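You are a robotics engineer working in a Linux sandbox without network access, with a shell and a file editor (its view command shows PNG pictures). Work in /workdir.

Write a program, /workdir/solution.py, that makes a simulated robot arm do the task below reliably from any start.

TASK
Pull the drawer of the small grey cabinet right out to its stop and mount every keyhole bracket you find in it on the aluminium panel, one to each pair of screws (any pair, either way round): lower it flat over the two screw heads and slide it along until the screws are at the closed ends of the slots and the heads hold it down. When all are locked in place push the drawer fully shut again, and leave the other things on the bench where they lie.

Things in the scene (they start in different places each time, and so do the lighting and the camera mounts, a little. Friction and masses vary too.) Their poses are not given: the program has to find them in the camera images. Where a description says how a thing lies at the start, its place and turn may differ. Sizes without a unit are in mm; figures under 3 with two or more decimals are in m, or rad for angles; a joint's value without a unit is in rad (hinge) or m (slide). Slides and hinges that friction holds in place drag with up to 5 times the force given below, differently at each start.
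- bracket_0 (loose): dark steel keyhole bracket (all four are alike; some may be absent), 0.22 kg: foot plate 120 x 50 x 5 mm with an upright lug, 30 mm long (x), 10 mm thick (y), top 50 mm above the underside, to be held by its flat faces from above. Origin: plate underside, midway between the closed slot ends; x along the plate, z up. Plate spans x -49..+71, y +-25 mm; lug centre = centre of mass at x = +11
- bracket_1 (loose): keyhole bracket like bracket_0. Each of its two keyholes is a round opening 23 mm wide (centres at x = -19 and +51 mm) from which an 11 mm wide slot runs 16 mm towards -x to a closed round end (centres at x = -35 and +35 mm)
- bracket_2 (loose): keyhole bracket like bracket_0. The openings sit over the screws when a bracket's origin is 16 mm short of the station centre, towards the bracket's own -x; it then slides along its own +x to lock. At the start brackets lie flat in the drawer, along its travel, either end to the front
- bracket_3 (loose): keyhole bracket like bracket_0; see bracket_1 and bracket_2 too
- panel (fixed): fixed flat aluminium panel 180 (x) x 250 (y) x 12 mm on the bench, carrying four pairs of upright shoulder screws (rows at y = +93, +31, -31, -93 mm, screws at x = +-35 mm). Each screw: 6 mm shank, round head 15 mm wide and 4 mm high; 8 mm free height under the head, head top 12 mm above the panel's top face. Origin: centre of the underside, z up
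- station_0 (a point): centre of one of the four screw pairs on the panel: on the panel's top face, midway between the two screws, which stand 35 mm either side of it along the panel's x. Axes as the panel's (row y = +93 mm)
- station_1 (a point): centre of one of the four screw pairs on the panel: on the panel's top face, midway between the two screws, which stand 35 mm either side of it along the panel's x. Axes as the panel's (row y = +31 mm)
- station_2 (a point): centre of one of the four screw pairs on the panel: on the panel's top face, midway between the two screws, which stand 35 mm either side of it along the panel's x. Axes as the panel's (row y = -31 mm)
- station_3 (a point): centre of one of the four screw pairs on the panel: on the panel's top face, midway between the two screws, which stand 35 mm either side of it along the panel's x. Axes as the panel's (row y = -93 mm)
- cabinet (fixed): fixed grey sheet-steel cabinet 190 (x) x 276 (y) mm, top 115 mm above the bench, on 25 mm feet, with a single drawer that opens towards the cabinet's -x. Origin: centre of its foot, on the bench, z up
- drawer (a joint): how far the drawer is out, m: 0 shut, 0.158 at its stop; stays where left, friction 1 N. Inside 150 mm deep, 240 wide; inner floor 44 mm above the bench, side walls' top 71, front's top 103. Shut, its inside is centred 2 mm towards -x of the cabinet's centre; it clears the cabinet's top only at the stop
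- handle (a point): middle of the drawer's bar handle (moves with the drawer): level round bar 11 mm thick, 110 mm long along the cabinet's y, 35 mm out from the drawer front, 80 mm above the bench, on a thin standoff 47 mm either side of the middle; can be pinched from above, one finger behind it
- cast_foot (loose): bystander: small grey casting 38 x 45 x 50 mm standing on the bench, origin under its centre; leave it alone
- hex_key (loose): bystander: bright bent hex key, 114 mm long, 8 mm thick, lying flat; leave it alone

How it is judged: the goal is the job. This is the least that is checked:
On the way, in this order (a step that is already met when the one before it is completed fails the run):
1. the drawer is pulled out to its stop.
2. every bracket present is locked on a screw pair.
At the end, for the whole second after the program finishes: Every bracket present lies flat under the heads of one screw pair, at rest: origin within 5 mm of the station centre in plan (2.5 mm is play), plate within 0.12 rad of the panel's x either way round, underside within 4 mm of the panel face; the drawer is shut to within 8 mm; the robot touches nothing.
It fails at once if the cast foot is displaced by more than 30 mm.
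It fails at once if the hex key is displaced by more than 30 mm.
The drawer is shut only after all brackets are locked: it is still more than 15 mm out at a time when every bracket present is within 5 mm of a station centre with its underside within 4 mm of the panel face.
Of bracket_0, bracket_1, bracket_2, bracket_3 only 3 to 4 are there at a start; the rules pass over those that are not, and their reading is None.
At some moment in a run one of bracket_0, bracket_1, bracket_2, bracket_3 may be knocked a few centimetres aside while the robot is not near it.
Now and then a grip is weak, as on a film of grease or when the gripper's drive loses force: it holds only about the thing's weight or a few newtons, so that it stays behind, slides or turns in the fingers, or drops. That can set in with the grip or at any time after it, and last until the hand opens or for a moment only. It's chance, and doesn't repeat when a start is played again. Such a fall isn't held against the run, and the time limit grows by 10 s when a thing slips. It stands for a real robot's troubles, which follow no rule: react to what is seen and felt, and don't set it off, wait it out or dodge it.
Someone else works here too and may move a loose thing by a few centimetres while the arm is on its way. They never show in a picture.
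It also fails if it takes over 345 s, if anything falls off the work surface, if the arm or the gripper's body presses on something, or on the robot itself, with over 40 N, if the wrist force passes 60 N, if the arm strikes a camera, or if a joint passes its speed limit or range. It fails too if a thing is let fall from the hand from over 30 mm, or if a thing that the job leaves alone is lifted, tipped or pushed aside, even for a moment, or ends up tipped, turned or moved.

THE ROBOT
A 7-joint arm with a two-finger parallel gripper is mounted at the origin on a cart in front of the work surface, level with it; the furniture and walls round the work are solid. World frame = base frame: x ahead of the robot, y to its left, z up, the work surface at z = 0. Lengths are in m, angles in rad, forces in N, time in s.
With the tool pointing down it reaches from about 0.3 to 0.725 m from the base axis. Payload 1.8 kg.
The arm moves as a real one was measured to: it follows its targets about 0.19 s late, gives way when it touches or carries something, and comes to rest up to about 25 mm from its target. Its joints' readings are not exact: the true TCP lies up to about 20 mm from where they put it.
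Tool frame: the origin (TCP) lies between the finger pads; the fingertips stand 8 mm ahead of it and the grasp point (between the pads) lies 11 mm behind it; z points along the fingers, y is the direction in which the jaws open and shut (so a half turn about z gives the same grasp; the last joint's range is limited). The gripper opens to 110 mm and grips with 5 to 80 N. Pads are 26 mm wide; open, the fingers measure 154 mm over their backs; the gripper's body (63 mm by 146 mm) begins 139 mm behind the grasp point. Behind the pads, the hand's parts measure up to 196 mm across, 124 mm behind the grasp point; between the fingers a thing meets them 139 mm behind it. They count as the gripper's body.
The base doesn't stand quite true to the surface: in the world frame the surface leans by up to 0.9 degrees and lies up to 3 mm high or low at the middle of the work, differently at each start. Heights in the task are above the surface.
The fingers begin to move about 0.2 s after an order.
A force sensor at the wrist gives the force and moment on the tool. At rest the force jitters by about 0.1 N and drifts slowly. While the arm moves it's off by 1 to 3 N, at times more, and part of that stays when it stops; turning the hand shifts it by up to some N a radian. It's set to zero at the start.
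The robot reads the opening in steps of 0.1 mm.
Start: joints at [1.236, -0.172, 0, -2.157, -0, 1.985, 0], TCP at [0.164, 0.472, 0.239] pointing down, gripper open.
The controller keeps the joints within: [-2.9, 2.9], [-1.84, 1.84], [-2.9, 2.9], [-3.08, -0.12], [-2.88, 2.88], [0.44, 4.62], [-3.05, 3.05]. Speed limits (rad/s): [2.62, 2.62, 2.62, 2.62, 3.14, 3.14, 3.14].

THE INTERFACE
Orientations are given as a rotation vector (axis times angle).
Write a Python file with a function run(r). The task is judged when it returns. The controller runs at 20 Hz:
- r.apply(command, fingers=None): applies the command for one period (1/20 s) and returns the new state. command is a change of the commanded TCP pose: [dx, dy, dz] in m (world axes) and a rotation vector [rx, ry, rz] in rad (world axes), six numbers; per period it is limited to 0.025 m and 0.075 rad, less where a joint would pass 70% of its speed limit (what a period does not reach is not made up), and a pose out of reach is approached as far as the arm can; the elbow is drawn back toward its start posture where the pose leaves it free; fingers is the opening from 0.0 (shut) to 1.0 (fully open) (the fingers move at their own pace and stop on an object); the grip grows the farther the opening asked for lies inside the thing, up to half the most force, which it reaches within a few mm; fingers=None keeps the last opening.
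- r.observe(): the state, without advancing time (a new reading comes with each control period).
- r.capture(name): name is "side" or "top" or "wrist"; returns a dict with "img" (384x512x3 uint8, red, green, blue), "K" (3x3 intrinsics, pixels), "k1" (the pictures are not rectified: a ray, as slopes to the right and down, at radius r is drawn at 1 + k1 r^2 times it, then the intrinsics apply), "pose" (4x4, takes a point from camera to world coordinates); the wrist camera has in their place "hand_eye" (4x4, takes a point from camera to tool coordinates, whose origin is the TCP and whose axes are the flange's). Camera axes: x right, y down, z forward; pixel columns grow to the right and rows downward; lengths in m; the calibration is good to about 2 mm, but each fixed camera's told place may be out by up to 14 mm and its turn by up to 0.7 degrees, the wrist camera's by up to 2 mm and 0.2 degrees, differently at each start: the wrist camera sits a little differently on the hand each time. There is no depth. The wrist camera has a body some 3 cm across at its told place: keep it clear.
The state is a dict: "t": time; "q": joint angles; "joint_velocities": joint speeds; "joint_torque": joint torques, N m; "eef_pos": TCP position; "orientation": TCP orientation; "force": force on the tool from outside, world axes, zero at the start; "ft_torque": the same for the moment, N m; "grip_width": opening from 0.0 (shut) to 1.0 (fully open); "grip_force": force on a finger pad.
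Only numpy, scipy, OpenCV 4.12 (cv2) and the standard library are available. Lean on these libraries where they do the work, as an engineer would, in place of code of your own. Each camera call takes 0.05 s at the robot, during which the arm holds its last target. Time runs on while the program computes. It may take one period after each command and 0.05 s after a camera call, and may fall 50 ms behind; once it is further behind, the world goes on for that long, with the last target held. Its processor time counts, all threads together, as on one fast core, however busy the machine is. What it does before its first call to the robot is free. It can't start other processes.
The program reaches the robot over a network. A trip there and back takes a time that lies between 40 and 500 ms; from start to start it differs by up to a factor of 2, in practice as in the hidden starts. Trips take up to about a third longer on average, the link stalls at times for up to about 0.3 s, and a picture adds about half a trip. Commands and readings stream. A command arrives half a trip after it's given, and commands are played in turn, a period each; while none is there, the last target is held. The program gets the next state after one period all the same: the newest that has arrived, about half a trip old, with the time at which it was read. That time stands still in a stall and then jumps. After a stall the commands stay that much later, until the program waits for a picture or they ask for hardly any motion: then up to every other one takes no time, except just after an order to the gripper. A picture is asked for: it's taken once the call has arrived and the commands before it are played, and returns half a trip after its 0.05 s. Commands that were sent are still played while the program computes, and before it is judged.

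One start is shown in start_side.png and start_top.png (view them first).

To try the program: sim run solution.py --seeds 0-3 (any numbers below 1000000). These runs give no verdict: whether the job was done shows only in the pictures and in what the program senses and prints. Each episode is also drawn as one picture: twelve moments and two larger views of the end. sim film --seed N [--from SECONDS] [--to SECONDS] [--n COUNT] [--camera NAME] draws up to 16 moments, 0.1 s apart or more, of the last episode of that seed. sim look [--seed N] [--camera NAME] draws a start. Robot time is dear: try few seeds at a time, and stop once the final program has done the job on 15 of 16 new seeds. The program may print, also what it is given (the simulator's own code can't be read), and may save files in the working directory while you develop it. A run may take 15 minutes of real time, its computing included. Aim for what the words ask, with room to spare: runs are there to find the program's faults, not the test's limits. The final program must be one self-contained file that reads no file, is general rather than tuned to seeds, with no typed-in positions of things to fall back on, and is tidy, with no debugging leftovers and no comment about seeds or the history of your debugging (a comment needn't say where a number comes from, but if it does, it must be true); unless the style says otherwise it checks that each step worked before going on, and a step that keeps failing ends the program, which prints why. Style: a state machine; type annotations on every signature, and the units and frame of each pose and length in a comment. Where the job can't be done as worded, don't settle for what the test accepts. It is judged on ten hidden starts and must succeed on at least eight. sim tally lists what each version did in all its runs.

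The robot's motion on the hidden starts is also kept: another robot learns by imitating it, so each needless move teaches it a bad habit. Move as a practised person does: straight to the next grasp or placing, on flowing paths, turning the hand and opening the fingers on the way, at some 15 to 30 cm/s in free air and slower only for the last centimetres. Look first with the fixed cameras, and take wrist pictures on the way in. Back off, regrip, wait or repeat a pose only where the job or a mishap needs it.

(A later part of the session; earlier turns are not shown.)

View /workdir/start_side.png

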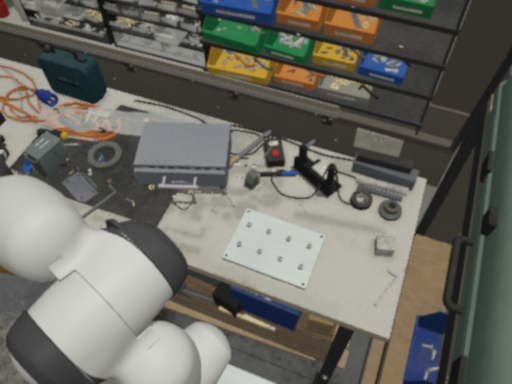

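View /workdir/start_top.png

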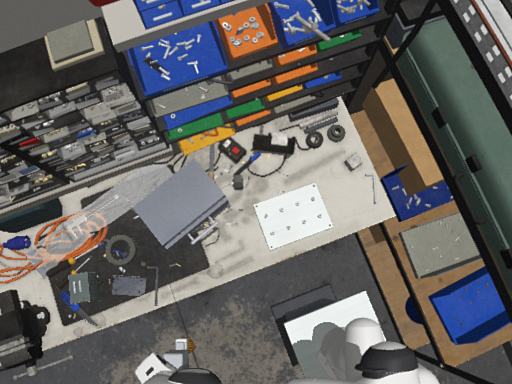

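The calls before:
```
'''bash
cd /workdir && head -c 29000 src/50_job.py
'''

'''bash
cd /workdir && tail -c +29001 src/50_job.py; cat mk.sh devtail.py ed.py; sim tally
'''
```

```text


# ---------------------------------------------------------------- the job

POINTING_DOWN = pose(rotvec=(np.pi, 0, 0))      # tool frame in the frame of an upright thing
OPENING, WIDE_OPENING = 0.028, 0.044            # m, round the handle or a lug, and round a stray's lug
FINGERTIPS = 0.008                              # m ahead of the TCP
GRIP_HEIGHT = 0.023                             # m, TCP above the underside of a held bracket
LOOK_HEIGHT = 0.062                             # m, TCP above the grasp for the last look
EDGE_GRIP = 0.016                               # m from the plate's middle to the TCP, when held by an edge
SETTING_ROLL = 0.88                             # rad; from this slant a bracket on its edge sinks upright
MAX_TILT = 0.6                                  # rad from the vertical at which the hand will grasp
WEIGHT = 2.2                                    # N, of a bracket
LOCKED, ENTERED = 0.011, -0.005                 # m along a bracket's x, from a station's centre to its lug
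PUSHING = 0.0185                                # m from the TCP to the handle as the fingers' edges push it
SHUT_WITHIN = 0.004                             # m
TRIES = 4                                       # of one step, for one bracket
TIME_LIMIT = 325.0                              # s


def grasp_frame(bracket: Array, max_tilt: float) -> Array:
    """For a bracket pose (world, m), a frame (world, m) where the TCP holds it: on the lug, or on
    the upper edge if it has toppled. Its z points at the hand, at most `max_tilt` (rad) from up."""
    frame = bracket @ pose(UP * GRIP_HEIGHT)
    if on_its_side(bracket):
        side = np.sign(bracket[2, 1])
        frame = bracket @ pose((0, side * EDGE_GRIP, 0.0025), (-side * np.pi / 2, 0, 0))
    axis = np.cross(frame[:3, 2], UP)
    excess = max(0.0, np.arctan2(norm(axis), frame[2, 2]) - max_tilt)
    return twisted(frame, np.r_[np.zeros(3), axis * excess / (norm(axis) + 1e-9)])


class State(Enum):
    SURVEY = auto()
    GRASP_HANDLE = auto()
    PULL = auto()
    APPROACH = auto()
    GRASP = auto()
    CARRY = auto()
    SEAT = auto()
    SLIDE = auto()
    RELEASE = auto()
    FIND = auto()
    GRASP_EDGE = auto()
    STAND_UP = auto()
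    REACH_FRONT = auto()
    SHUT = auto()
    WITHDRAW = auto()
    DONE = auto()


class GiveUp(Exception):
    """A step keeps failing."""


class Job:
    """The state machine: each state's method does one step, checks it and names the next state."""

    def __init__(self, robot: Any) -> None:
        self.robot, self.arm = robot, Arm(robot)
        self.cabinet = self.panel = np.eye(4)   # poses, world, m; set by SURVEY
        self.panel_from_top = np.eye(4)         # its pose as the top camera has it, world, m
        self.panel_measured = False             # whether the wrist camera has seen it
        self.drawn = 0.0                        # m that the drawer is out
        self.count = 3                          # brackets known to be there
        self.loose: list[Array] = []            # poses of the brackets waiting, world, m
        self.locked: dict[int, Array] = {}      # by station: bracket pose, panel frame, m
        self.target = np.eye(4)                 # pose of the bracket to grasp, world, m
        self.held = np.eye(4)                   # pose of the bracket in the fingers, tool frame, m
        self.station = 0                        # index into STATION_ROWS of where it goes
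        self.felt_home = False                  # whether the last slide ended against the screws
        self.failures: Counter[str] = Counter()

    def run(self) -> None:
        steps: dict[State, Callable[[], State]] = {
            State.SURVEY: self.survey, State.GRASP_HANDLE: self.grasp_handle, State.PULL: self.pull,
            State.APPROACH: self.approach, State.GRASP: self.grasp, State.CARRY: self.carry,
            State.SEAT: self.seat, State.SLIDE: self.slide, State.RELEASE: self.release,
            State.FIND: self.find, State.GRASP_EDGE: self.grasp_edge, State.STAND_UP: self.stand_up,
            State.REACH_FRONT: self.reach_front, State.SHUT: self.shut, State.WITHDRAW: self.withdraw}
        state = State.SURVEY
        while state is not State.DONE:
            if self.arm.state["t"] > TIME_LIMIT:
                raise GiveUp(f"out of time in {state.name}")
            state = steps[state]()
        print(f"done: {len(self.locked)} brackets locked, drawer shut")

    def retry(self, trouble: str, state: State) -> State:
        """Note a failed step and go on with the given state, unless it keeps failing."""
        self.failures[trouble] += 1
        if self.failures[trouble] > TRIES:
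            raise GiveUp(trouble)
        print(f"{self.arm.state['t']:.1f} s: {trouble}")
        return state

    # ------------------------------------------------ geometry

    def at_handle(self, out: float, above: float = 0.0, yaw: float = np.pi / 2) -> Array:
        """TCP pose (world, m) `out` from and `above` the shut drawer's handle (m, cabinet axes)."""
        return self.cabinet @ pose(HANDLE + (-out, 0, above), UP * yaw) @ POINTING_DOWN

    def in_drawer(self, bracket: Array) -> bool:
        """Whether a bracket pose (world, m) is flat on the open drawer's floor."""
        local = inv(self.cabinet @ pose(OPEN_FLOOR)) @ bracket
        return bool(np.all(abs(local[:3, 3]) < (*DRAWER_HALF_SIZE, 0.008)) and local[2, 2] > 0.995)

    def gap_under(self, bracket: Array) -> float:
        """How far (m) a bracket at a pose (world, m) is above the cabinet, drawer, panel or bench."""
        x, y, z = transform(inv(self.cabinet) @ bracket, CORNERS).T
        if abs(y.mean()) < 0.15 and x.mean() > -0.101 - TRAVEL:
            beneath = np.select([x > -0.078, x < -0.09 - TRAVEL], [0.115, 0.103], OPEN_FLOOR[2])
            return float(np.min(z - beneath))
        corners = transform(inv(self.panel) @ bracket, CORNERS)
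        return float(np.min(corners[:, 2] - PANEL_TOP * np.all(abs(corners[:, :2]) < (0.088, 0.123), axis=1)))

    def believable(self, stray: Fit) -> bool:
        """Whether a fit is good enough, given how it would lie. The drawer's walls mimic a toppled plate."""
        score, bracket = stray
        at_drawer, gap = apart(bracket, self.cabinet @ pose(OPEN_FLOOR)) < 0.17, self.gap_under(bracket)
        if on_its_side(bracket):
            return score > CLEAR or (score > (0.52 if at_drawer else 0.4) and abs(gap) < 0.017)
        return score > CLEAR or (score > 0.4 and -0.017 < gap < (0.11 if at_drawer else 0.03))

    def on_screws(self, bracket: Array) -> tuple[int, bool] | None:
        """If a bracket pose (world, m) is down over a pair of screws: the station, and whether it is locked."""
        local = inv(self.panel) @ bracket @ pose((-LOCKED, 0, 0))
        station = int(np.argmin(abs(local[1, 3] - np.array(STATION_ROWS))))
        x, y, z = local[:3, 3] - (0, STATION_ROWS[station], PANEL_TOP)      # m from the station, panel axes
        along = x * np.sign(local[0, 0])
        if -0.028 < along < 0.006 and abs(y) < 0.011 and abs(z) < 0.005 and abs(local[0, 0]) > 0.96 and local[2, 2] > 0.995:
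            return station, bool(along > -0.0015 and abs(y) < 0.005)
        return None

    def unhooking(self, bracket: Array) -> Array:
        """Shift (m, world) that gets a bracket at a pose (world, m) out from under the drawer or a screw's head."""
        corners = transform(inv(self.cabinet) @ bracket, CORNERS)
        side = np.sign(corners[:, 1].mean())
        if corners[:, 2].min() < 0.025 and np.min(side * corners[:, 1]) < 0.143:
            return self.cabinet[:3, 1] * side * (0.143 - np.min(side * corners[:, 1]))
        heads = transform(inv(bracket) @ self.panel, PANEL_DOTS[:8])        # m, bracket frame
        heads = heads[(heads[:, 2] > 0.007) & (heads[:, 2] < 0.018)]
        if not len(heads):
            return np.zeros(3)
        # The shortest slide that runs into no shank and ends clear of all the heads.
        ways = np.radians(np.arange(0, 360, 10))
        slides = np.arange(0, 0.13, 0.001)[:, None, None] * np.c_[np.cos(ways), np.sin(ways), 0 * ways]
        room = room_beside(heads - slides[..., None, :]).min(-1)
        freed = (room > 0.009) & (np.minimum.accumulate(room) >= min(0.0015, room[0, 0]))
        return bracket[:3, :3] @ slides[np.unravel_index(freed.argmax(), freed.shape)]

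    def at_station(self, along: float, above: float) -> Array:
        """TCP pose (world, m) that has the held bracket's lug `along` its own x from the station's
        centre and its underside `above` the panel's face (m)."""
        place = self.panel @ pose((0, STATION_ROWS[self.station], PANEL_TOP + above))
        if self.held[0, 0] < 0:
            place = place @ HALF_TURN
        return place @ pose((along, 0, 0)) @ inv(self.held)

    def over(self, place: Array, height: float) -> Array:
        """TCP pose (world, m) at a height (m) on the z of a frame (world, m), camera away from the base."""
        heading = place[:2, 3] / norm(place[:2, 3]) + 0.2 * self.arm.reference[:2, 0]
        facing = place if place[:2, 0] @ heading > 0 else place @ HALF_TURN
        return facing @ pose(UP * height) @ POINTING_DOWN

    def free_station(self) -> int:
        """The station to fill next: of those needed nearest the drawer, the farthest from it."""
        free = []
        for station in set(range(len(STATION_ROWS))) - set(self.locked):
            centre = self.panel @ pose((0, STATION_ROWS[station], 0))       # world, m
            covered = any(apart(centre, bracket) < 0.05 for bracket in self.loose)
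            free.append((covered, apart(centre, self.cabinet), station))
        needed = sorted(free)[:self.count - len(self.locked)]
        return max([entry for entry in needed if not entry[0]] or needed)[2]

    def clear_place(self, lean: float) -> Array:
        """A pose (world, m) with room to stand a bracket up while the hand leans to its +y (1) or -y (-1)."""
        taken = [transform(inv(self.cabinet) @ bracket, CORNERS)[:, 1] for bracket in self.loose]
        lanes = np.linspace(-0.084, 0.084, 43)              # m, cabinet y
        room = np.minimum(abs(lanes[:, None] - np.concatenate([[-0.12, 0.12], *taken])).min(1), 0.07)
        if room.max() < 0.045 and not self.locked:          # a full drawer: between the empty panel's screws
            return self.panel @ pose((0, -lean * 0.037, PANEL_TOP))
        return self.cabinet @ pose(OPEN_FLOOR + (-0.002, lanes[room.argmax()], 0))

    def route(self, start: Array, goal: Array, hang: float, push: Vec = (0.0, 0.0, 0.0)) -> list[Leg]:
        """Legs of an arc from one TCP pose to above another (world, m). It keeps what hangs `hang` (m)
        below the TCP clear of the drawer and of the lugs; `push` as in `Leg`."""
        whole = twist_between(start, goal)
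        if norm(whole[:2]) < 0.02 and norm(whole[3:]) < 0.25:
            return [Leg(shifted(start, UP * max(0.0, whole[2])), 0.18, push), Leg(goal, 0.18, push)]
        shares = np.linspace(0, 1, 41)
        points = start[:3, 3] + np.outer(shares, whole[:3])
        by_drawer = abs(transform(inv(self.cabinet), points)[:, 1]) < 0.185
        floor = hang + np.where(by_drawer, self.cabinet[2, 3] + 0.121, self.panel[2, 3] + 0.095 - 0.018 * shares)
        corners = [0, *(k + int(by_drawer[k + 1]) for k in np.flatnonzero(np.diff(by_drawer))), -1]
        return [Leg(shifted(twisted(start, whole * shares[k]), UP * max(0.0, floor[k] - points[k, 2])),
                    CRUISE if k else 0.2, push) for k in corners]

    # ------------------------------------------------ senses

    def bump_guard(self, newtons: float) -> Callable[[], bool]:
        """A test of whether the upward force has since changed by this much."""
        before = self.arm.force[2]

        def bumped() -> bool:
            return abs(self.arm.force[2] - before) > newtons

        return bumped

    def empty_handed(self) -> bool:
        return self.arm.width < 0.003 and self.arm.state["grip_force"] < 2

    def reach_in(self, *legs: Leg) -> bool:
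        """Bring the fingers down along the legs. False if something is in their way."""
        arm, bumped = self.arm, self.bump_guard(7.0)

        def there() -> bool:
            return norm(arm.error(arm.reference)[:3]) < 0.005

        if arm.move(*legs, until=bumped) and arm.hold(0.9, there):
            return True
        arm.ease_off()
        return False

    def pinch(self) -> bool:
        """Close the fingers. True if they stop on something as thick as the handle or a lug."""
        arm = self.arm
        widths: dict[float, float] = {}                     # m, by the time of the reading

        def stopped() -> bool:
            widths[arm.state["t"]] = arm.width
            recent = list(widths.values())[-3:]
            return arm.width < 0.016 and (arm.state["grip_force"] > 30 or np.ptp(recent) < 0.0003)

        arm.opening = 0.0
        return arm.hold(1.5, stopped) and not self.empty_handed()

    def take_hold(self) -> bool:
        """Come down on the target and pinch it. True if it is then in the fingers."""
        arm, place = self.arm, grasp_frame(self.target, MAX_TILT)
        height = min(0.049, norm(place[:3, 3] - arm.reference[:3, 3]))      # m before the grasp to be in line
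        if not (self.reach_in(Leg(self.over(place, height), 0.15), Leg(self.over(place, 0.0), 0.11)) and self.pinch()):
            return False
        self.loose = [other for other in self.loose if other is not self.target]
        # The pads square it up and centre it; its place and swing between them stay as they were.
        gripped = self.over(grasp_frame(self.target, np.pi), 0.0)
        seen = inv(arm.tcp) @ gripped
        self.held = pose(seen[:3, 3] * (1, 0, 1), rotvec_of(seen) * (0, 1, 0)) @ inv(gripped) @ self.target
        return True

    def let_go(self) -> None:
        """Stop pushing and open the fingers, without moving what they held."""
        arm = self.arm

        def opened() -> bool:
            return arm.width > 0.015

        arm.opening = OPENING
        arm.ease_off()
        arm.give_way()
        if not arm.hold(3.0, opened):
            raise GiveUp("the fingers do not open")

    def see_panel(self, view: View) -> bool:
        """Measure the panel anew. False if too little of it shows."""
        panel = locate_panel(view, self.panel, 0.015 if self.panel_measured else 0.03)
        if panel is not None:
            self.panel, self.panel_measured = panel, True
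        return panel is not None

    def see_drawer(self, view: View) -> None:
        """Take stock of the brackets that lie flat in the drawer."""
        inside = distinct(view, flat_brackets(view, self.cabinet @ pose(OPEN_FLOOR), DRAWER_HALF_SIZE))
        outside = [old for old in self.loose
                   if not self.in_drawer(old) and all(apart(old, new) > 0.04 for new in inside)]
        self.loose = inside + outside
        self.count = min(len(STATION_ROWS), max(self.count, len(inside) + len(self.locked)))

    def see_cabinet(self, view: View, outline: Array) -> None:
        """Measure the cabinet anew, if enough of it shows."""
        cabinet = locate_cabinet(view, outline, self.cabinet, 0.012)
        if cabinet is not None:
            self.cabinet = cabinet

    def see_locked(self, view: View, panel: Array) -> bool:
        """Check the mounted brackets in a picture that has the panel at the given pose (world, m).
        False if any is not locked; it is then entered as loose."""
        before, self.locked = self.locked, {}
        for station, local in before.items():
            expected = panel @ local
            if view.sees(view.project(transform(expected, TOP_FACE[:, PLACE]))).mean() < 0.35:
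                self.locked[station] = local
                continue
            score, bracket = fit_bracket(view, MOUNTED_SHAPE, [expected], LYING_FLAT)
            if score < CLEAR:
                guesses = (expected, nearby(view, MOUNTED_SHAPE, expected))
                score, bracket = fit_bracket(view, MOUNTED_SHAPE, guesses, LYING_FLAT)
            if score > CONVINCING:
                self.file(self.panel @ inv(panel) @ bracket)
            else:
                self.loose.append(self.panel @ local)
        return len(self.locked) == len(before)

    def locked_from_above(self) -> bool:
        """Check the mounted brackets with the top camera, while the arm is at the cabinet."""
        shot = self.robot.capture("top")
        return self.see_locked(View(shot, shot["pose"]), self.panel_from_top)

    def see_everything(self, view: View) -> None:
        """Take stock of the brackets from the drawer to the panel, however they lie."""
        drawer = self.cabinet @ pose(OPEN_FLOOR)
        if apart(self.arm.tcp, self.panel) < 0.2 and self.see_panel(view):
            self.see_locked(view, self.panel)
        known = [self.panel @ local for local in self.locked.values()]
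        strays = [bracket for bracket in self.loose if not self.in_drawer(bracket)]
        fits: list[Fit] = []
        self.loose = [bracket for bracket in self.loose if self.in_drawer(bracket)]
        if apart(self.arm.tcp, drawer) < 0.14:
            self.see_cabinet(view, OPEN_OUTLINE)
            fits = flat_brackets(view, self.cabinet @ pose(OPEN_FLOOR), DRAWER_HALF_SIZE)
            self.loose = distinct(view, fits, least=0.45)
        known += self.loose
        blank_out(view, known)
        fits += [refit_stray(view, (bracket, nearby(view, WHOLE_SHAPE, bracket)), self.panel) for bracket in strays]

        dx, dy = drawer[:2, 3] - self.panel[:2, 3]
        for guess, height in ((tilted_guesses, 0.025), (toppled_guesses, 0.025), (tilted_guesses, 0.08)):
            corridor = pose(self.panel[:3, 3] + (dx / 2, dy / 2, height), UP * np.arctan2(dy, dx))    # world, m
            certain = known + distinct(view, fits, known, CLEAR)
            if len(certain) < self.count:
                fits += [refit_stray(view, frames, self.panel)
                         for frames in guess(view, corridor, (np.hypot(dx, dy) / 2 + 0.26, 0.135), certain)]
        for bracket in distinct(view, list(filter(self.believable, fits)), known):
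            if not self.all_found():
                # Its distance is the least certain: it cannot be sunk into what it lies on.
                sight = view.camera[:3, 3] - bracket[:3, 3]
                self.file(shifted(bracket, sight / sight[2] * np.clip(-self.gap_under(bracket), 0, 0.017)))

    def all_found(self) -> bool:
        return len(self.loose) + len(self.locked) >= self.count

    def can_go_on(self) -> bool:
        """Whether no bracket is missing, or at least there is a stray to deal with."""
        return self.all_found() or not all(map(self.in_drawer, self.loose))

    def file(self, bracket: Array) -> None:
        """Enter a bracket pose (world, m) as locked or as loose."""
        seat = self.on_screws(bracket)
        if seat and seat[1]:
            self.locked[seat[0]] = inv(self.panel) @ bracket
        else:
            self.loose.append(bracket)

    # ------------------------------------------------ states

    def survey(self) -> State:
        shots = [self.robot.capture(name) for name in ("top", "side")]
        views = [View(shot, shot["pose"]) for shot in shots]
        (cabinet_score, cabinets), (panel_score, panels) = spot_cabinet(views), spot_panel(views)
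        if min(cabinet_score, panel_score) < 0.2:
            return self.retry("the fixed cameras do not show the cabinet and the panel", State.SURVEY)
        self.cabinet, self.panel = (twisted(top, twist_between(top, side) / 2) for top, side in (cabinets, panels))
        self.panel_from_top = trim_panel(views[0], panels[0])
        return State.GRASP_HANDLE

    def grasp_handle(self) -> State:
        arm = self.arm
        arm.opening = OPENING
        arm.move(Leg(self.at_handle(self.drawn, 0.075)))
        if not self.drawn:
            cabinet = locate_cabinet(arm.look(), SHUT_OUTLINE, self.cabinet, 0.045)
            if cabinet is None:
                return self.retry("the wrist camera does not show the cabinet", State.GRASP_HANDLE)
            # Much of what the first look was out by holds for the panel too.
            self.panel, self.cabinet = shifted(self.panel, cabinet[:3, 3] - self.cabinet[:3, 3]), cabinet
        if not self.reach_in(Leg(self.at_handle(self.drawn, 0.04), 0.15), Leg(self.at_handle(self.drawn, -0.005), 0.08)):
            return self.retry("the fingers do not get round the handle", State.GRASP_HANDLE)
        if not self.pinch():
            return self.retry("the handle is not between the fingers", State.GRASP_HANDLE)
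        return State.PULL

    def pull(self) -> State:
        arm, outward = self.arm, -self.cabinet[:3, 0]
        shut_at, free = arm.tcp[:3, 3] - outward * self.drawn, arm.force    # m and N, world
        pinched = arm.width                                 # m; a weak grip may be prised open

        def at_stop() -> bool:
            self.drawn = float((arm.tcp[:3, 3] - shut_at) @ outward) - (arm.width - pinched) / 2
            return self.drawn > TRAVEL - 0.007 and arm.speed < 0.005 and (free - arm.force) @ outward > 6.5

        arm.give_way(*np.eye(3))
        arm.move(Leg(self.at_handle(max(self.drawn, TRAVEL - 0.025), -0.005), 0.17, 3 * outward),
                 Leg(self.at_handle(TRAVEL - 0.003, -0.005), 0.05, 4 * outward),
                 Leg(self.at_handle(TRAVEL + 0.003, -0.005), 0.025, 11 * outward), until=at_stop)
        opened = arm.hold(1.5, at_stop) and not self.empty_handed()
        self.let_go()
        if not opened:
            return self.retry("the drawer did not come out to its stop", State.GRASP_HANDLE)
        self.see_drawer(arm.look())
        return State.APPROACH

    def approach(self) -> State:
        arm = self.arm
        if len(self.locked) >= self.count:
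            return State.REACH_FRONT if self.drawn > SHUT_WITHIN else State.WITHDRAW
        if not self.loose:
            return State.FIND
        # Strays come first, as they may be in the way; after a failure, another stray has its turn.
        waiting = sorted((apart(bracket, self.panel), k) for k, bracket in enumerate(self.loose))
        strays = [k for _, k in waiting if not self.in_drawer(self.loose[k])]
        aim = self.loose[strays[self.failures.total() % len(strays)] if strays else waiting[0][1]]
        orderly = self.in_drawer(aim) or self.on_screws(aim)
        arm.opening = OPENING if orderly else WIDE_OPENING
        vantage = self.over(grasp_frame(aim, 0.05), LOOK_HEIGHT if orderly else LOOK_HEIGHT + 0.02)
        arm.move(*self.route(arm.reference, vantage, FINGERTIPS))
        view = arm.look()
        if self.in_drawer(aim):
            self.see_cabinet(view, OPEN_OUTLINE)
            self.see_drawer(view)
        if not self.in_drawer(aim) or not self.all_found():
            self.see_everything(view)
        gaps = [apart(bracket, aim) for bracket in self.loose]
        if min(gaps, default=1.0) > 0.05:
            return self.retry("the bracket is not where it was", State.APPROACH if self.can_go_on() else State.FIND)
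        self.target = self.loose[np.argmin(gaps)]
        return State.GRASP_EDGE if on_its_side(self.target) else State.GRASP

    def grasp(self) -> State:
        if not self.take_hold():
            return self.retry("the fingers did not get hold of the lug", State.APPROACH)
        seat = self.on_screws(self.target)
        if seat:
            self.station = seat[0]
            return State.SLIDE
        self.station = self.free_station()
        return State.CARRY

    def carry(self) -> State:
        arm, bumped = self.arm, self.bump_guard(10.0)
        taken_at = self.over(grasp_frame(self.target, MAX_TILT), 0.0)       # TCP pose, world, m

        def weak_at_lift() -> bool:
            return arm.state["grip_force"] < 20 and apart(arm.reference, taken_at) < 0.015

        def mishap() -> bool:
            return self.empty_handed() or weak_at_lift() or bumped()

        bracket, start = arm.tcp @ self.held, arm.reference
        if self.in_drawer(bracket):                         # rise midway between the drawer's front and the top
            start = shifted(start, self.cabinet[:3, 0] * (OPEN_FLOOR[0] - 0.003 - (inv(self.cabinet) @ bracket)[0, 3]))
        elif self.unhooking(bracket).any():
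            start = shifted(start, self.unhooking(bracket))
            arm.move(Leg(start, 0.08, UP * WEIGHT))
        hover = self.at_station(ENTERED, HEAD_HEIGHT + (0.018 if self.panel_measured else 0.028))
        if arm.move(*self.route(start, hover, GRIP_HEIGHT, UP * WEIGHT), Leg(hover, 0.14, UP * WEIGHT), until=mishap):
            return State.SEAT
        if self.empty_handed():
            return self.retry("the bracket slipped out of the fingers", State.FIND)
        if weak_at_lift():
            arm.move(Leg(taken_at, 0.1))
            self.let_go()
            self.loose.append(self.target)
            return self.retry("the grip went weak", State.GRASP)
        arm.ease_off()
        return self.retry("the bracket caught on something", State.CARRY)

    def seat(self) -> State:
        arm = self.arm
        view = arm.look()
        if self.empty_handed():
            return self.retry("the bracket slipped out of the fingers", State.FIND)
        if not self.see_panel(view):
            self.panel_measured = False
            arm.move(Leg(shifted(arm.reference, UP * 0.03 - self.panel[:3, 0] * 0.02), 0.15, UP * WEIGHT))
            return self.retry("the wrist camera does not show the screws", State.SEAT)
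        self.see_locked(view, self.panel)
        score, bracket = held_bracket(view, arm.tcp @ self.held)
        if score > PLAUSIBLE:
            self.held = inv(arm.tcp) @ bracket
        lined_up, down = self.at_station(ENTERED, HEAD_HEIGHT + 0.011), self.at_station(ENTERED, 0.0)
        if apart(arm.tcp, lined_up) > 0.02:
            arm.move(Leg(self.at_station(ENTERED, HEAD_HEIGHT + 0.018), 0.12, UP * WEIGHT))
            return self.retry("the screws are not where they were expected", State.SEAT)

        def seated() -> bool:
            return arm.tcp[2, 3] - down[2, 3] < 0.004

        arm.give_way(UP)
        arm.move(Leg(lined_up, 0.06, UP * WEIGHT), Leg(self.at_station(ENTERED, 0.003), 0.04, UP * WEIGHT),
                 Leg(down, 0.025, UP * -1.5))
        if arm.hold(0.8, seated) or arm.tcp[2, 3] - down[2, 3] < HEAD_HEIGHT - 0.0045:
            return State.SLIDE
        arm.give_way()
        arm.move(Leg(self.at_station(ENTERED, HEAD_HEIGHT + 0.014), 0.08, UP * WEIGHT))
        return self.retry("the openings did not go over the screw heads", State.SEAT)

    def slide(self) -> State:
        arm, centred = self.arm, self.at_station(LOCKED, 0.0)
        forward, free = (centred @ self.held)[:3, 0], arm.force             # unit vector and N, world

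        def past_centre() -> float:
            return float((arm.tcp[:3, 3] - centred[:3, 3]) @ forward)       # m

        def home() -> bool:
            return 0.0 < past_centre() < 0.005 and arm.speed < 0.01 and (free - arm.force) @ forward > 2.5

        arm.give_way(*np.eye(3))
        in_line = self.at_station(max(ENTERED, LOCKED + past_centre()), 0.0)
        arm.move(Leg(in_line, 0.04, -2 * UP), Leg(self.at_station(LOCKED + 0.002, 0.0), 0.04, forward - 3 * UP),
                 Leg(self.at_station(LOCKED + 0.004, 0.0), 0.02, 4.5 * forward - 3 * UP))
        self.felt_home = arm.hold(0.7, home)
        if not self.felt_home and past_centre() < 0.0:      # press it flat, so that it gets under the heads
            arm.move(Leg(arm.reference, push=8 * forward - 12 * UP))
            arm.hold(0.8, home)
        return State.RELEASE

    def release(self) -> State:
        self.let_go()
        self.locked[self.station] = inv(self.panel) @ self.at_station(LOCKED + 0.002, 0.0) @ self.held
        # A lock that was felt is looked at with the next picture of the panel; any other, now.
        if not self.felt_home or len(self.locked) >= self.count:
            view = self.arm.look()
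            self.see_panel(view)
            self.see_locked(view, self.panel)
        if self.station not in self.locked:
            trouble = "the bracket is not locked"
            at_hand = [bracket for bracket in self.loose if apart(bracket, self.arm.tcp) < 0.006]
            if at_hand and not self.failures[trouble]:
                self.target = at_hand[0]
                return self.retry(trouble, State.GRASP)
            return self.retry(trouble, State.APPROACH)
        self.failures.clear()
        return State.APPROACH

    def find(self) -> State:
        """Look for a missing bracket: from above where the hand is, then from farther afield."""
        arm = self.arm
        arm.opening = OPENING
        arm.give_way()
        drawer, panel = self.cabinet @ pose(OPEN_FLOOR * (1, 1, 0)), self.panel
```

```text
       between = twisted(drawer, twist_between(drawer, panel) / 2)
        places = sorted((between, drawer, panel), key=partial(apart, arm.tcp))
        vantages = [shifted(arm.reference, UP * max(0.0, panel[2, 3] + 0.14 - arm.reference[2, 3])),
                    *(place @ pose((-0.07, 0, 0.17)) @ POINTING_DOWN for place in places)]
        for vantage in vantages:
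            arm.move(Leg(vantage, 0.22))
            self.see_everything(arm.look())
            if self.can_go_on():
                return State.APPROACH
        return self.retry("a bracket is nowhere to be seen", State.APPROACH)

    def grasp_edge(self) -> State:
        if not self.take_hold():
            return self.retry("the fingers did not get hold of the toppled bracket", State.APPROACH)
        return State.STAND_UP

    def stand_up(self) -> State:
        """Set a toppled bracket's lower edge on the drawer's floor, rolled so far that it sinks upright."""
        arm = self.arm
        side = np.sign(inv(self.held)[1, 3])                # of the bracket's y on which the fingers are
        blocked = "something is in the way of standing the bracket up"
        sidestep = 0.008 * self.failures[blocked] * (-1) ** self.failures[blocked]      # m across the plate
        lane = self.clear_place(side * np.sign(self.held[0, 0])) @ pose((0, sidestep, 0))
        lying = lane if self.held[0, 0] > 0 else lane @ HALF_TURN           # bracket pose, world, m
        edge = np.array([0, -side * 0.025, 0])              # m, bracket frame
        setting = lying @ pose(edge, (side * SETTING_ROLL, 0, 0)) @ pose(-edge) @ inv(self.held)
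        taken_at, bumped = arm.reference, self.bump_guard(14.0)             # TCP pose, world, m

        def mishap() -> bool:
            return self.empty_handed() or bumped()

        if not arm.move(*self.route(taken_at, setting, 0.045, UP * WEIGHT), until=mishap):
            if self.empty_handed():
                return self.retry("the bracket slipped out of the fingers", State.FIND)
            arm.move(Leg(taken_at, 0.15))
            self.let_go()
            return self.retry("the toppled bracket is stuck", State.FIND)

        def landed() -> bool:
            return arm.tcp[2, 3] - setting[2, 3] < 0.01 and arm.speed < 0.01

        arm.give_way(*np.eye(3))
        arm.move(Leg(shifted(setting, UP * 0.015), 0.12, UP * WEIGHT), Leg(shifted(setting, UP * -0.003), 0.04),
                 until=self.bump_guard(9.0))
        if not arm.hold(1.0, landed):
            arm.move(Leg(shifted(setting, UP * 0.06), 0.15, UP * WEIGHT))
            return self.retry(blocked, State.STAND_UP)
        self.let_go()
        arm.move(Leg(arm.reference @ pose(UP * -0.04), 0.08),
                 Leg(shifted(arm.reference @ pose(UP * -0.05), UP * 0.025), 0.15))
        self.loose.append(lying)
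        return self.retry("a bracket had toppled and was stood up", State.APPROACH)

    def reach_front(self) -> State:
        start = self.at_handle(self.drawn + PUSHING + 0.016, -0.012, 0.0)
        self.arm.opening = OPENING
        self.arm.move(*self.route(self.arm.reference, start, FINGERTIPS), Leg(start, 0.15))
        if not self.locked_from_above():
            return self.retry("a bracket has come out of its lock", State.APPROACH)
        return State.SHUT

    def shut(self) -> State:
        arm, inward = self.arm, self.cabinet[:3, 0]

        def pushing(out: float, above: float = -0.012) -> Array:
            return self.at_handle(PUSHING + out, above, 0.0)                # lengths as in `at_handle`

        def stopped() -> bool:
            return arm.speed < 0.005

        arm.give_way(*np.eye(3))
        arm.move(Leg(pushing(self.drawn - 0.005), 0.08, 2 * inward), Leg(pushing(min(0.02, self.drawn)), 0.17, 3 * inward),
                 Leg(pushing(0.002), 0.05, 4 * inward), Leg(pushing(-0.004), 0.025, 11 * inward))
        arm.hold(1.0, stopped)
        arm.move(Leg(pushing(0.012, -0.005), 0.1), Leg(pushing(0.025, 0.04), 0.18))
        arm.give_way()
        view = arm.look()
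        self.see_cabinet(view, TOP_OUTLINE)
        outs = np.arange(-0.004, TRAVEL, 0.001)             # m
        scores = match(view, FRONT_OUTLINE, np.array([self.cabinet @ pose((-out, 0, 0)) for out in outs]))
        self.drawn = float(outs[scores.argmax()])
        if self.drawn > SHUT_WITHIN:
            return self.retry("the drawer is not shut", State.REACH_FRONT)
        if not self.locked_from_above():
            return self.retry("a bracket has come out of its lock", State.APPROACH)
        return State.DONE

    def withdraw(self) -> State:
        self.arm.move(Leg(shifted(self.arm.reference, UP * 0.06), 0.18))
        return State.DONE


def run(r: Any) -> None:
    cv2.setNumThreads(1)
    try:
        Job(r).run()
    except GiveUp as reason:
        print(f"gave up: {reason}")
cat src/*.py > solution.py; cat solution.py devtail.py > dev.py
cat dev.py droptail.py > drop.py


# ---- dev harness (not part of the solution)
import pickle, time
np.set_printoptions(precision=1,suppress=True,linewidth=200)
class Rec:
    def __init__(s,r): s.r=r; s.log=[]; s.pics=[]; s.job=None; s.tag=''; s.hook=None
    def observe(s): return s.r.observe()
    def apply(s,c,f=None):
        if s.hook: f=s.hook(s,f)
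        st=s.r.apply(c,f); a=s.job.arm
        s.log.append(dict(st,ref=a.reference,cmd=a.commanded,trim=a.trim,drag=a.drag,push=a.push,tag=s.tag)); return st
    def capture(s,n):
        b=s.r.observe(); c=s.r.capture(n); j=s.job
        s.pics.append(dict(c,before=b,s=s.r.observe(),name=n,tag=s.tag,k=len(s.log),job={k:(v.copy() if hasattr(v,'copy') else v) for k,v in j.__dict__.items() if k not in('robot','arm') and not callable(v)})); return c
HOOK=None
def run(r0):
    cv2.setNumThreads(1); r=Rec(r0); j=r.job=Job(r); r.hook=HOOK; notes=[]
    hb=held_bracket
    def hb2(v,e):
        s,b=hb(v,e); d=inv(e)@b; notes.append('held %.2f %s %.2f'%(s,d[:3,3]*1e3,rotvec_of(d)[1])); return s,b
    globals()['held_bracket']=hb2
    def wrap(n):
        f=getattr(j,n)
        def g():
            r.tag=n; k0=len(r.log); p0=j.panel; c0=j.cabinet; o=f(); a=j.arm
            if n=='grasp_handle': notes.append('cab moved %s'%(twist_between(c0,j.cabinet)*1e3))
            if n in('pull','shut'): print('%.1f'%a.state['t'],n,'drawn %.1f'%(j.drawn*1e3),'loose',len(j.loose),*notes); notes.clear()
            if n=='seat':
                D=j.at_station(ENTERED,0); E=np.array([l['eef_pos']-D[:3,3] for l in r.log[k0:]])*1e3
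                notes.append('pan %s at heads %s low %.1f'%(twist_between(p0,j.panel)[:3]*1e3,E[abs(E[:,2]-11).argmin(),:2],E[-1,2]))
            if n=='slide': notes.append('home %s %s'%(j.felt_home,(inv(j.at_station(LOCKED,0)@j.held)@a.tcp@j.held)[:3,3]*1e3))
            if n=='release': print('%.1f'%a.state['t'],'st',j.station,*notes); notes.clear()
            if n=='shut' or n=='release' and len(j.locked)>=j.count:
                print('      locked',*['%d:%s'%(k,((L@pose((-LOCKED,0,0)))[:3,3]-(0,STATION_ROWS[k],PANEL_TOP))*(np.sign(L[0,0]),1,1)*1e3) for k,L in j.locked.items()],'loose',len(j.loose),'of',j.count)
            return o
        setattr(j,n,g)
    for s in State:
        if hasattr(j,s.name.lower()): wrap(s.name.lower())
    try: j.run()
    except GiveUp as e: print('GAVE UP',e,*notes)
    finally:
        r.tag='end'; r.capture('top'); r.capture('side')
        name='data/run_%d.pkl'%int(abs(r.pics[0]['pose'][0,3])*1e7%1e6); pickle.dump((r.log,r.pics),open(name,'wb')); print(name)
class Ed:
    def __init__(s,f): s.f=f; s.s=open(f).read()
    def r(s,a,b):
        assert s.s.count(a)==1,(s.s.count(a),a); s.s=s.s.replace(a,b); return s
    def between(s,a,b,new):
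        i=s.s.index(a); j=s.s.index(b,i+1) if b else len(s.s); s.s=s.s[:i]+new+s.s[j:]; return s
    def w(s): open(s.f,'w').write(s.s)
version 1, grab.py: 2 runs, on seeds 0-1; peak wrist force 0 N, highest fall 0 mm, largest shift of a thing to be left alone 0 mm
version 2, grab.py: 10 runs, on seeds 2-11; peak wrist force 0 N, highest fall 0 mm, largest shift of a thing to be left alone 0 mm
version 3, ex1.py: 1 runs, on seeds 0; peak wrist force 1 N, highest fall 0 mm, largest shift of a thing to be left alone 0 mm
version 4, ex2.py: 1 runs, on seeds 0; peak wrist force 20 N, highest fall 0 mm, largest shift of a thing to be left alone 0 mm
version 5, dev.py: 1 runs, on seeds 0; peak wrist force 15 N, highest fall 0 mm, largest shift of a thing to be left alone 0 mm
version 6, dev.py: 4 runs, on seeds 0-3; peak wrist force 15 N, highest fall 0 mm, largest shift of a thing to be left alone 0 mm
version 7, drop.py: 4 runs, on seeds 4-7; peak wrist force 30 N, highest fall 54 mm, largest shift of a thing to be left alone 0 mm
version 8, drop.py: 3 runs, on seeds 4-5,7; peak wrist force 23 N, highest fall 89 mm, largest shift of a thing to be left alone 0 mm
version 9, drop.py: 4 runs, on seeds 5,8-10; peak wrist force 17 N, highest fall 60 mm, largest shift of a thing to be left alone 0 mm
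version 10, drop.py: 4 runs, on seeds 9,11-13; peak wrist force 30 N, highest fall 89 mm, largest shift of a thing to be left alone 0 mm
version 11, drop.py: 4 runs, on seeds 9,14-16; peak wrist force 42 N, highest fall 73 mm, largest shift of a thing to be left alone 0 mm
version 12, drop.py: 4 runs, on seeds 9,15-17; peak wrist force 21 N, highest fall 83 mm, largest shift of a thing to be left alone 0 mm
The program as it stands hasn't run.
```

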